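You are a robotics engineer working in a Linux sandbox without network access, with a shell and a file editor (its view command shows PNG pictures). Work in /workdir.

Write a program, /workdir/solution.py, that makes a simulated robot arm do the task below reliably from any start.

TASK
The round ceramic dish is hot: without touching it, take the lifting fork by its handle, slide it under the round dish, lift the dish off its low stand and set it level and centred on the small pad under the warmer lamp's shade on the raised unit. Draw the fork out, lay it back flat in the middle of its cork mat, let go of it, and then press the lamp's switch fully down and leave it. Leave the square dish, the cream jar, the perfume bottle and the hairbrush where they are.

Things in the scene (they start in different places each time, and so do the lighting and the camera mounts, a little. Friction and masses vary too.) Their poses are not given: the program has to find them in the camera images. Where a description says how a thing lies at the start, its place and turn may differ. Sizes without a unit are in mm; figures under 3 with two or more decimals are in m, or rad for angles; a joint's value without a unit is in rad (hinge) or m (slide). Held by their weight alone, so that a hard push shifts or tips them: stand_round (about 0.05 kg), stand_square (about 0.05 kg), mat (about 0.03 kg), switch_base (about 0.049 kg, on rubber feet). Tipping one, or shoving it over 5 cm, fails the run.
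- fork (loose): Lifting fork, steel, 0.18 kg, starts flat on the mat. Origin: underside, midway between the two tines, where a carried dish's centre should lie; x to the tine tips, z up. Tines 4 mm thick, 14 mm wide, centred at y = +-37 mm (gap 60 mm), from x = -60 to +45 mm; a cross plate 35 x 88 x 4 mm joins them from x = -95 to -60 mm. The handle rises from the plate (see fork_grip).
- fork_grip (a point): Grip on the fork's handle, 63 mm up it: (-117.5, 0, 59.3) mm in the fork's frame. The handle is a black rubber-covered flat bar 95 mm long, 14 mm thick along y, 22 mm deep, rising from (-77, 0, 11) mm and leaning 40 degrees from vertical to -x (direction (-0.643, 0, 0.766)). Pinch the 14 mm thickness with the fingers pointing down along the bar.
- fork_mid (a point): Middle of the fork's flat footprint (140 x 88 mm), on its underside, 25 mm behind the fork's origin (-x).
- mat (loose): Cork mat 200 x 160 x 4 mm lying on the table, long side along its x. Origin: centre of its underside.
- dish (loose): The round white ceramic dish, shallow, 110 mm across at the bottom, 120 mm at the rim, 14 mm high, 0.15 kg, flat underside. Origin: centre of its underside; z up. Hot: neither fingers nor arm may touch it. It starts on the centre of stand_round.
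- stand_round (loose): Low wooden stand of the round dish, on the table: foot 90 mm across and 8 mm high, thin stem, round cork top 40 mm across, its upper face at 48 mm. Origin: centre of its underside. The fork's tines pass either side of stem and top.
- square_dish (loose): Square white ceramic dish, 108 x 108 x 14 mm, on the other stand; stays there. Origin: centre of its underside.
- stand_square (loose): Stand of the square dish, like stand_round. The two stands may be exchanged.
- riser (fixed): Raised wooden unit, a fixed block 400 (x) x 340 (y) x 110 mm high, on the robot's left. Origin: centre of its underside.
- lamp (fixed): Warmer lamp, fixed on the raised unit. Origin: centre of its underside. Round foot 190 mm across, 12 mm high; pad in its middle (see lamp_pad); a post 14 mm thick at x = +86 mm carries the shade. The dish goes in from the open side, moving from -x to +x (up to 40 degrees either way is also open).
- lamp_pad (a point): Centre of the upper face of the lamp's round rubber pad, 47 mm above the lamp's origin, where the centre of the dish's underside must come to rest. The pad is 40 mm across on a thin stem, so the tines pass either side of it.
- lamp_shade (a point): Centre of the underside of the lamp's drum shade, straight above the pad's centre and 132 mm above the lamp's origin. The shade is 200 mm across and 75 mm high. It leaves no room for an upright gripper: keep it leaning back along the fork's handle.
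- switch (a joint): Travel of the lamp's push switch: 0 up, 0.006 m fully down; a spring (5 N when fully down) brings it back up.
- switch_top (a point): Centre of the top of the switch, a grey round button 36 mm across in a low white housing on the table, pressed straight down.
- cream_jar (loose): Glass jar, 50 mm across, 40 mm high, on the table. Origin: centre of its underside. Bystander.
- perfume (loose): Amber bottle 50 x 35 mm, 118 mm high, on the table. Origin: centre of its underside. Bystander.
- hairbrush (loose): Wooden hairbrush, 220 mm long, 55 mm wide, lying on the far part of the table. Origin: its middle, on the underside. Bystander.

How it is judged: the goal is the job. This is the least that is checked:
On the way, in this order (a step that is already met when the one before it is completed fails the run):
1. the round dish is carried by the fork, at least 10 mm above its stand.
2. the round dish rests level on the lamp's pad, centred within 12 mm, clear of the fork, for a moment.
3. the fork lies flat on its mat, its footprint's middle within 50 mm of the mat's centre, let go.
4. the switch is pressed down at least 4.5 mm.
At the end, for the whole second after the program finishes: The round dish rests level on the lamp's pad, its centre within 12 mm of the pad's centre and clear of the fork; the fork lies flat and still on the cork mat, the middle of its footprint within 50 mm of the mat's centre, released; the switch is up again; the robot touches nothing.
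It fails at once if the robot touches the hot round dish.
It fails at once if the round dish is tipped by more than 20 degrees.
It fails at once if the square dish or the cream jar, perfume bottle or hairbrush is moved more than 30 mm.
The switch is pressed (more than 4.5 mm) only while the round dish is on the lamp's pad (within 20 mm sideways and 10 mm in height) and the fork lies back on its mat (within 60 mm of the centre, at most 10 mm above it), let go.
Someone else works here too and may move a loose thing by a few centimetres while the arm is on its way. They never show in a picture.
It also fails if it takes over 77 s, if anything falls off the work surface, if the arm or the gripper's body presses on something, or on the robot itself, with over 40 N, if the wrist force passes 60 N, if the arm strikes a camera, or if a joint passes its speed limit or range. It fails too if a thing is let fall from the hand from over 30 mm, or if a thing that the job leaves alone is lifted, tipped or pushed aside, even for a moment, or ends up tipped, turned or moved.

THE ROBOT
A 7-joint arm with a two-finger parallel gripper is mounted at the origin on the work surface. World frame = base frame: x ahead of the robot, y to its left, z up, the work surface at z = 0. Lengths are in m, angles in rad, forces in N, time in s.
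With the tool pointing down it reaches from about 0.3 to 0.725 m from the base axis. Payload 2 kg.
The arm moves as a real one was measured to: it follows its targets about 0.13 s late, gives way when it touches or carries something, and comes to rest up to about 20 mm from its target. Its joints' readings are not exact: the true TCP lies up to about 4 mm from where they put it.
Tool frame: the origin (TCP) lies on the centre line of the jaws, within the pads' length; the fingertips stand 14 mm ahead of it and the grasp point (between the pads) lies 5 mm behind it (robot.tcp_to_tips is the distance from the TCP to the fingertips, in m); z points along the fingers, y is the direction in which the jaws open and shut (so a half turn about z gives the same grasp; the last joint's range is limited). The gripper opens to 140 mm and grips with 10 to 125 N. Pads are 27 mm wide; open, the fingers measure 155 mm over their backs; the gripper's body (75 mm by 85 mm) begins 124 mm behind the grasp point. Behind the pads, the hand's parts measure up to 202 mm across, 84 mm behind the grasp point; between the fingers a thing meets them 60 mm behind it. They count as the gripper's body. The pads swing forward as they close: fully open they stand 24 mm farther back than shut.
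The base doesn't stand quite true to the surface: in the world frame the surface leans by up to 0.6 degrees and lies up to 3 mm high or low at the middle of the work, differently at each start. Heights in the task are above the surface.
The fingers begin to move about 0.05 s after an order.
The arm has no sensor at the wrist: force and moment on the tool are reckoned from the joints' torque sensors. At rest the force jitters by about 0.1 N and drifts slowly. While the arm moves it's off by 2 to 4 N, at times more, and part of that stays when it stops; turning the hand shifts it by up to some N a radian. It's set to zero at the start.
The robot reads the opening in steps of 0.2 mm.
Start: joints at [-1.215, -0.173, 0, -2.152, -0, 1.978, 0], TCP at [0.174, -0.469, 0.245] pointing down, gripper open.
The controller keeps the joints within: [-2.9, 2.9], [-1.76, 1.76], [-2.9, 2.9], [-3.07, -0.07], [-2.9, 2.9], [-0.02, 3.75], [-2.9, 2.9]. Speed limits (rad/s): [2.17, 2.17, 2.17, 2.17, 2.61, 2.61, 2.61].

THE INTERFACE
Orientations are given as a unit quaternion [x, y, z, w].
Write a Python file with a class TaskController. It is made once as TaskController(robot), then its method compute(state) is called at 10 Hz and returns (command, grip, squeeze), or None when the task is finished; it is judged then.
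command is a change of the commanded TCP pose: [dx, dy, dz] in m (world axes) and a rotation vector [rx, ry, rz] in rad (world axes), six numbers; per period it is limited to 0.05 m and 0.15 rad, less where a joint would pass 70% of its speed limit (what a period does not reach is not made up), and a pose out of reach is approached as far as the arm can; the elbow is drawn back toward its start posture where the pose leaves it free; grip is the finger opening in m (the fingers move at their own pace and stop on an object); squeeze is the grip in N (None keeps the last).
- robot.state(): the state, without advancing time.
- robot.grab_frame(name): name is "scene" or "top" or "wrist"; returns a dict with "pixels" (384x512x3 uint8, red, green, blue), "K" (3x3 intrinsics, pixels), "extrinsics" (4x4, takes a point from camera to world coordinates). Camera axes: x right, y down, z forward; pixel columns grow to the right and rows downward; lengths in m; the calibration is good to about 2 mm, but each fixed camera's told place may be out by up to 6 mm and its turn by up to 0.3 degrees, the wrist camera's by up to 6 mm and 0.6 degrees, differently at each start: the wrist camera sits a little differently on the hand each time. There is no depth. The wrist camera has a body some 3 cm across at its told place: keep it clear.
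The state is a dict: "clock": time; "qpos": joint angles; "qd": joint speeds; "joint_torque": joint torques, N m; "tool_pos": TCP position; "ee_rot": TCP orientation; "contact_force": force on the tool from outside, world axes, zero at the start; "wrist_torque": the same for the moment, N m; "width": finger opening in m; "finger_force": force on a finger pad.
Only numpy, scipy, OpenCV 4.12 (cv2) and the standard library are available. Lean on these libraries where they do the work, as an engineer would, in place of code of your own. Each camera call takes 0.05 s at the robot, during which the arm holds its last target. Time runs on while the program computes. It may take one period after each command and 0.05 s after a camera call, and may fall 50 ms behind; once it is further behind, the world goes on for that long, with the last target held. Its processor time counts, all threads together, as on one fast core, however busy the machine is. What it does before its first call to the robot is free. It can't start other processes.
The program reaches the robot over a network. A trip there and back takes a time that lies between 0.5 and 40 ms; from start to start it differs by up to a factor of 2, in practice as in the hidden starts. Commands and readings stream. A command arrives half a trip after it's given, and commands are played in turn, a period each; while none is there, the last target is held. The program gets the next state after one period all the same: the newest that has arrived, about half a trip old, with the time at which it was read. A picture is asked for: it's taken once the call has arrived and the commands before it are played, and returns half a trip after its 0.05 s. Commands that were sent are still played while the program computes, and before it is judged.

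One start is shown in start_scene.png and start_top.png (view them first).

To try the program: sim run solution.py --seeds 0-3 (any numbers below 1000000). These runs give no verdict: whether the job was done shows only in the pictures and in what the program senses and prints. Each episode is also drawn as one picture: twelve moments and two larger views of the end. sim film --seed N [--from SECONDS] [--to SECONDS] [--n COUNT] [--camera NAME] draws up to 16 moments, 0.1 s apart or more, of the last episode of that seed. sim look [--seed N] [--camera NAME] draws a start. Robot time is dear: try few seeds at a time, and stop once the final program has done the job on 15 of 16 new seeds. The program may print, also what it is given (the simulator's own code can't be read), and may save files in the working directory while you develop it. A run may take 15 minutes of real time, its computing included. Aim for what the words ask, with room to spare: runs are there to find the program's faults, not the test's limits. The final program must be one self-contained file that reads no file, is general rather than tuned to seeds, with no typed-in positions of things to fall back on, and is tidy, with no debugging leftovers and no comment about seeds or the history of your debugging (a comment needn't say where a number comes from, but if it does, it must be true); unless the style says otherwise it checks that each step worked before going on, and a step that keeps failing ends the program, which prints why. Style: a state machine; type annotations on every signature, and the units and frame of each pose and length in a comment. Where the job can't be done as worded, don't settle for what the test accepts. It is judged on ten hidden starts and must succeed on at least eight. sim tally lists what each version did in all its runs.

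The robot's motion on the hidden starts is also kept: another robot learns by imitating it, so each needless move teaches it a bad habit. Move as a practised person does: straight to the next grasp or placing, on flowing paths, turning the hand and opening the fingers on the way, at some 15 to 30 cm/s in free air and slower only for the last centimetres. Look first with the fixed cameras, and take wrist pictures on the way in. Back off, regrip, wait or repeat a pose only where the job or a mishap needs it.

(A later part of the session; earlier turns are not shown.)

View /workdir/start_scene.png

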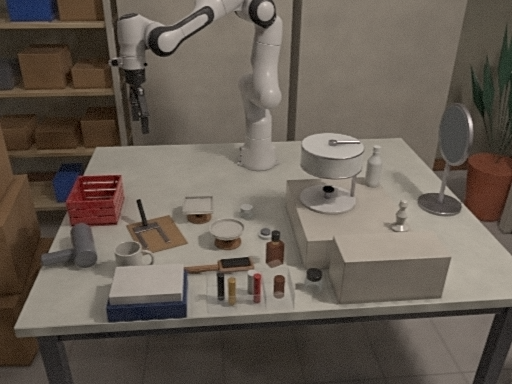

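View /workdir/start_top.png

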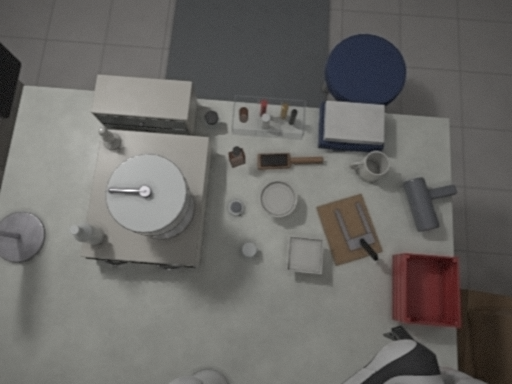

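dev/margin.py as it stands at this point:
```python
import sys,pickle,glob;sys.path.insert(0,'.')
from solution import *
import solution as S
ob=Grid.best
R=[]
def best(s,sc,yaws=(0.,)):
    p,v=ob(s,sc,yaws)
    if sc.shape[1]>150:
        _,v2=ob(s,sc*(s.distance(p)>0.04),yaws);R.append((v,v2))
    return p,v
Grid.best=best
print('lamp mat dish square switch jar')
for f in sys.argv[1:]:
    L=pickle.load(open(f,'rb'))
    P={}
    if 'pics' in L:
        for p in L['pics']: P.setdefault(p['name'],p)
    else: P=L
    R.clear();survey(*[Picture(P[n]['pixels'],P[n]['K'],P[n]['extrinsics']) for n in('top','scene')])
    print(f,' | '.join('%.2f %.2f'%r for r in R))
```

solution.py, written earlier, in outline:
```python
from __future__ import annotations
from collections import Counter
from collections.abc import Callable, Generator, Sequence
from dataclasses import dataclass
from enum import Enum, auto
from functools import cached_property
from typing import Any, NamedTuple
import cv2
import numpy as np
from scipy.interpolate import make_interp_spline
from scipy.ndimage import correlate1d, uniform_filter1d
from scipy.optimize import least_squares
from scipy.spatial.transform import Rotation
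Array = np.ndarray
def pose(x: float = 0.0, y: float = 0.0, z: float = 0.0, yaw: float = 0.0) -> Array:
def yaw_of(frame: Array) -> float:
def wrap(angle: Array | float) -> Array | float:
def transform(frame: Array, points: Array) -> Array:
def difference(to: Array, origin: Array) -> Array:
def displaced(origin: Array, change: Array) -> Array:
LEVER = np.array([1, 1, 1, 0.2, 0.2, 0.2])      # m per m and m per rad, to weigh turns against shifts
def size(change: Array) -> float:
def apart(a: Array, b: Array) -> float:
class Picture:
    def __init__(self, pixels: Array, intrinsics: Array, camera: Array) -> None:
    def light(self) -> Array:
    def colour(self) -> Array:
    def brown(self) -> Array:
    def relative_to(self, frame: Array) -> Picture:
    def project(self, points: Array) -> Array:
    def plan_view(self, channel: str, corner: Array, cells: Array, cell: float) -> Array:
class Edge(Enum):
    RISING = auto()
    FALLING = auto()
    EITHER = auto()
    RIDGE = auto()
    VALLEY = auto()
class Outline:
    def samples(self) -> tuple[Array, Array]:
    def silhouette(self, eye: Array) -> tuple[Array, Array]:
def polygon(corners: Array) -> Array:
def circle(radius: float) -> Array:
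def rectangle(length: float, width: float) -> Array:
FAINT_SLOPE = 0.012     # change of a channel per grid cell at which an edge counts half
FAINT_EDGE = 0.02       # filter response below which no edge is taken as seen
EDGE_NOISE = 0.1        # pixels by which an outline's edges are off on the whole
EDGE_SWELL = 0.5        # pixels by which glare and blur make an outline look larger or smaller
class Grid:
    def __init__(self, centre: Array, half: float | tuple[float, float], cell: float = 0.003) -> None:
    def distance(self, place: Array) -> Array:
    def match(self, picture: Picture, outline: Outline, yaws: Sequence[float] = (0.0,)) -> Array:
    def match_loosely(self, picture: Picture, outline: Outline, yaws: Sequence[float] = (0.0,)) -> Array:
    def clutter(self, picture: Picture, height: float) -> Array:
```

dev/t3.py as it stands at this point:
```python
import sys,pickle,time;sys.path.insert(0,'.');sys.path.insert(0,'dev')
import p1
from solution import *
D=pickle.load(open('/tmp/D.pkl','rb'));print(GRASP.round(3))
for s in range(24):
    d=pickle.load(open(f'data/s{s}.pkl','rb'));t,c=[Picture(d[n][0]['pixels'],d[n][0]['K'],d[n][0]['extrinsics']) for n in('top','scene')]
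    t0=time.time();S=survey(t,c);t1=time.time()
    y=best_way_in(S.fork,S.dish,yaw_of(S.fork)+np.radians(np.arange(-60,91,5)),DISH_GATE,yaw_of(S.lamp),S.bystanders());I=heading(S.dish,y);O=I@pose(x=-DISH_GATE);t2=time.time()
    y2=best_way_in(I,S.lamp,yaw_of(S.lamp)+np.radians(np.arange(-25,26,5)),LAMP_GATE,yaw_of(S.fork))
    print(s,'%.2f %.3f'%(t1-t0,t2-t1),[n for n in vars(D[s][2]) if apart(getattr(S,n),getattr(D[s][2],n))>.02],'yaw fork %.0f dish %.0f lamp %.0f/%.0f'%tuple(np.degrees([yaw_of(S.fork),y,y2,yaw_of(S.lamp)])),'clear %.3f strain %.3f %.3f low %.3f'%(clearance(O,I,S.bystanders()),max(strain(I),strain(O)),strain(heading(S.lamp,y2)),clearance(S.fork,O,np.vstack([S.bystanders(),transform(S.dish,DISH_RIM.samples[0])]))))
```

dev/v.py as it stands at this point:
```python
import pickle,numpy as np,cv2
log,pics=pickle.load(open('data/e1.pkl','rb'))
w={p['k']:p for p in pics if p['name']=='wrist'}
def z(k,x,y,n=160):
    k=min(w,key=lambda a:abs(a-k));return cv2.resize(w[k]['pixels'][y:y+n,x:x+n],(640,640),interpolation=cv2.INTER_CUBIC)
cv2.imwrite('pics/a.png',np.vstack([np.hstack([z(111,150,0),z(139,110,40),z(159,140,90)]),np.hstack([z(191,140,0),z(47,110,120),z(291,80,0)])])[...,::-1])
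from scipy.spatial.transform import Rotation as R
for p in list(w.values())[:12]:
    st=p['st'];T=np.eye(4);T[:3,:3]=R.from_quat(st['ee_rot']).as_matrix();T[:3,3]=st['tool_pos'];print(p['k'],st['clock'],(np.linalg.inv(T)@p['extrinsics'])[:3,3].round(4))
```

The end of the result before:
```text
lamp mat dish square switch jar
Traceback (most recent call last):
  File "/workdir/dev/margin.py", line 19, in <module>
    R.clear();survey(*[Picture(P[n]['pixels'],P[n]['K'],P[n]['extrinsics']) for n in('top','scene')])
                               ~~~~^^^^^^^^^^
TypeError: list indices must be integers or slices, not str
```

```bash
cd /workdir && sed -i 's/else: P=L/else: P={n:L[n][0] for n in("top","scene")}/' dev/margin.py && python3 dev/margin.py data/s{0..23}.pkl
```

```text
lamp mat dish square switch jar
data/s0.pkl 1.47 0.83 | 0.95 0.62 | 1.71 0.70 | 1.56 0.91 | 1.63 1.21 | 1.95 1.09
data/s1.pkl 1.75 0.85 | 0.96 0.49 | 1.65 0.84 | 1.54 0.91 | 1.57 1.28 | 1.63 1.16
data/s2.pkl 1.74 0.79 | 0.95 0.49 | 1.46 0.71 | 1.73 0.80 | 1.61 1.28 | 1.75 1.07
data/s3.pkl 1.75 0.86 | 0.95 0.48 | 1.46 0.62 | 1.43 0.82 | 1.44 1.34 | 1.83 1.18
data/s4.pkl 1.77 0.81 | 0.95 0.50 | 1.35 0.62 | 1.50 0.70 | 1.65 1.17 | 1.64 1.08
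data/s5.pkl 1.78 0.91 | 0.93 0.49 | 1.61 0.55 | 1.62 0.87 | 1.55 1.10 | 1.56 1.16
data/s6.pkl 1.73 0.84 | 0.94 0.52 | 1.21 0.66 | 1.15 0.78 | 1.54 1.08 | 1.72 1.17
data/s7.pkl 1.82 0.84 | 0.95 0.49 | 1.55 0.70 | 1.46 0.85 | 1.64 1.35 | 1.78 1.20
data/s8.pkl 1.78 0.89 | 0.96 0.49 | 1.62 0.63 | 1.12 0.83 | 1.41 1.24 | 1.79 1.01
data/s9.pkl 1.77 0.72 | 0.95 0.49 | 1.71 0.62 | 1.66 0.98 | 1.52 1.16 | 1.83 1.17
data/s10.pkl 1.80 0.78 | 0.95 0.50 | 1.60 0.51 | 1.67 0.87 | 1.54 1.32 | 1.78 1.16
data/s11.pkl 1.66 0.84 | 0.95 0.51 | 1.69 0.75 | 1.52 0.74 | 1.50 1.28 | 1.74 1.11
data/s12.pkl 1.69 0.86 | 0.95 0.48 | 1.65 0.63 | 1.26 0.87 | 1.65 1.19 | 1.89 1.22
data/s13.pkl 1.82 0.90 | 0.92 0.53 | 1.74 0.65 | 1.60 0.76 | 1.68 1.17 | 1.80 1.24
data/s14.pkl 1.78 0.75 | 0.93 0.56 | 1.49 0.64 | 1.68 0.73 | 1.58 1.43 | 1.66 1.18
data/s15.pkl 1.75 0.73 | 0.93 0.49 | 1.34 0.50 | 1.38 0.79 | 1.68 1.35 | 1.66 1.02
data/s16.pkl 1.79 0.80 | 0.95 0.47 | 1.60 0.77 | 1.77 1.07 | 1.56 1.17 | 1.86 1.20
data/s17.pkl 1.79 0.91 | 0.94 0.48 | 1.63 0.75 | 1.47 0.91 | 1.59 1.21 | 1.85 1.07
data/s18.pkl 1.75 0.81 | 0.96 0.49 | 1.35 0.67 | 1.23 0.92 | 1.60 1.15 | 1.65 1.24
data/s19.pkl 1.82 0.93 | 0.95 0.48 | 1.70 0.73 | 1.50 0.73 | 1.57 1.19 | 1.85 1.12
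data/s20.pkl 1.84 0.84 | 0.94 0.48 | 1.34 0.54 | 1.49 1.01 | 1.63 1.20 | 1.91 1.09
data/s21.pkl 1.73 0.84 | 0.95 0.46 | 1.44 0.61 | 1.14 0.97 | 1.56 1.44 | 1.11 1.02
data/s22.pkl 1.68 0.84 | 0.95 0.46 | 1.53 0.66 | 1.52 0.66 | 1.68 1.34 | 1.71 1.06
data/s23.pkl 1.77 0.83 | 0.94 0.50 | 1.62 0.81 | 1.41 1.07 | 1.66 1.27 | 1.90 1.18
```

```bash
cd /workdir && cat > dev/m2.py <<'EOF'
import sys,pickle;sys.path.insert(0,'.')
from solution import *
ob=Grid.best
R=[]
def best(s,sc,yaws=(0.,)):
    p,v=ob(s,sc,yaws)
    if sc.shape[1]>150:
        p2,v2=ob(s,sc*(s.distance(p)>0.04),yaws);R.append((p,v,p2,v2))
    return p,v
Grid.best=best
rows=[];D={}
for s in range(24):
    L=pickle.load(open(f'data/s{s}.pkl','rb'));R.clear()
    T,F=[Picture(L[n][0]['pixels'],L[n][0]['K'],L[n][0]['extrinsics']) for n in('top','scene')];S=survey(T,F)
    p,v,p2,v2=R[4];r=[];D[s]=(p,p2,S)
    for q,w in((p,v),(p2,v2)):
        for P in(T,F):
            u=P.project(q[None,:3,3]+[0,0,.022])[0];im=cv2.resize(cv2.getRectSubPix(P.rgb,(48,48),tuple(map(float,u))),(130,130),interpolation=cv2.INTER_CUBIC).clip(0,255).astype(np.uint8)
            cv2.putText(im,'%d %.2f'%(s,w),(2,12),0,.45,(255,0,0),1);r.append(im)
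    rows.append(np.hstack(r))
pickle.dump(D,open('/tmp/sw.pkl','wb'))
cv2.imwrite('pics/a.png',np.vstack([np.hstack(rows[i:i+3]) for i in range(0,24,3)])[...,::-1])
EOF
python3 dev/m2.py
```

View /workdir/pics/a.png

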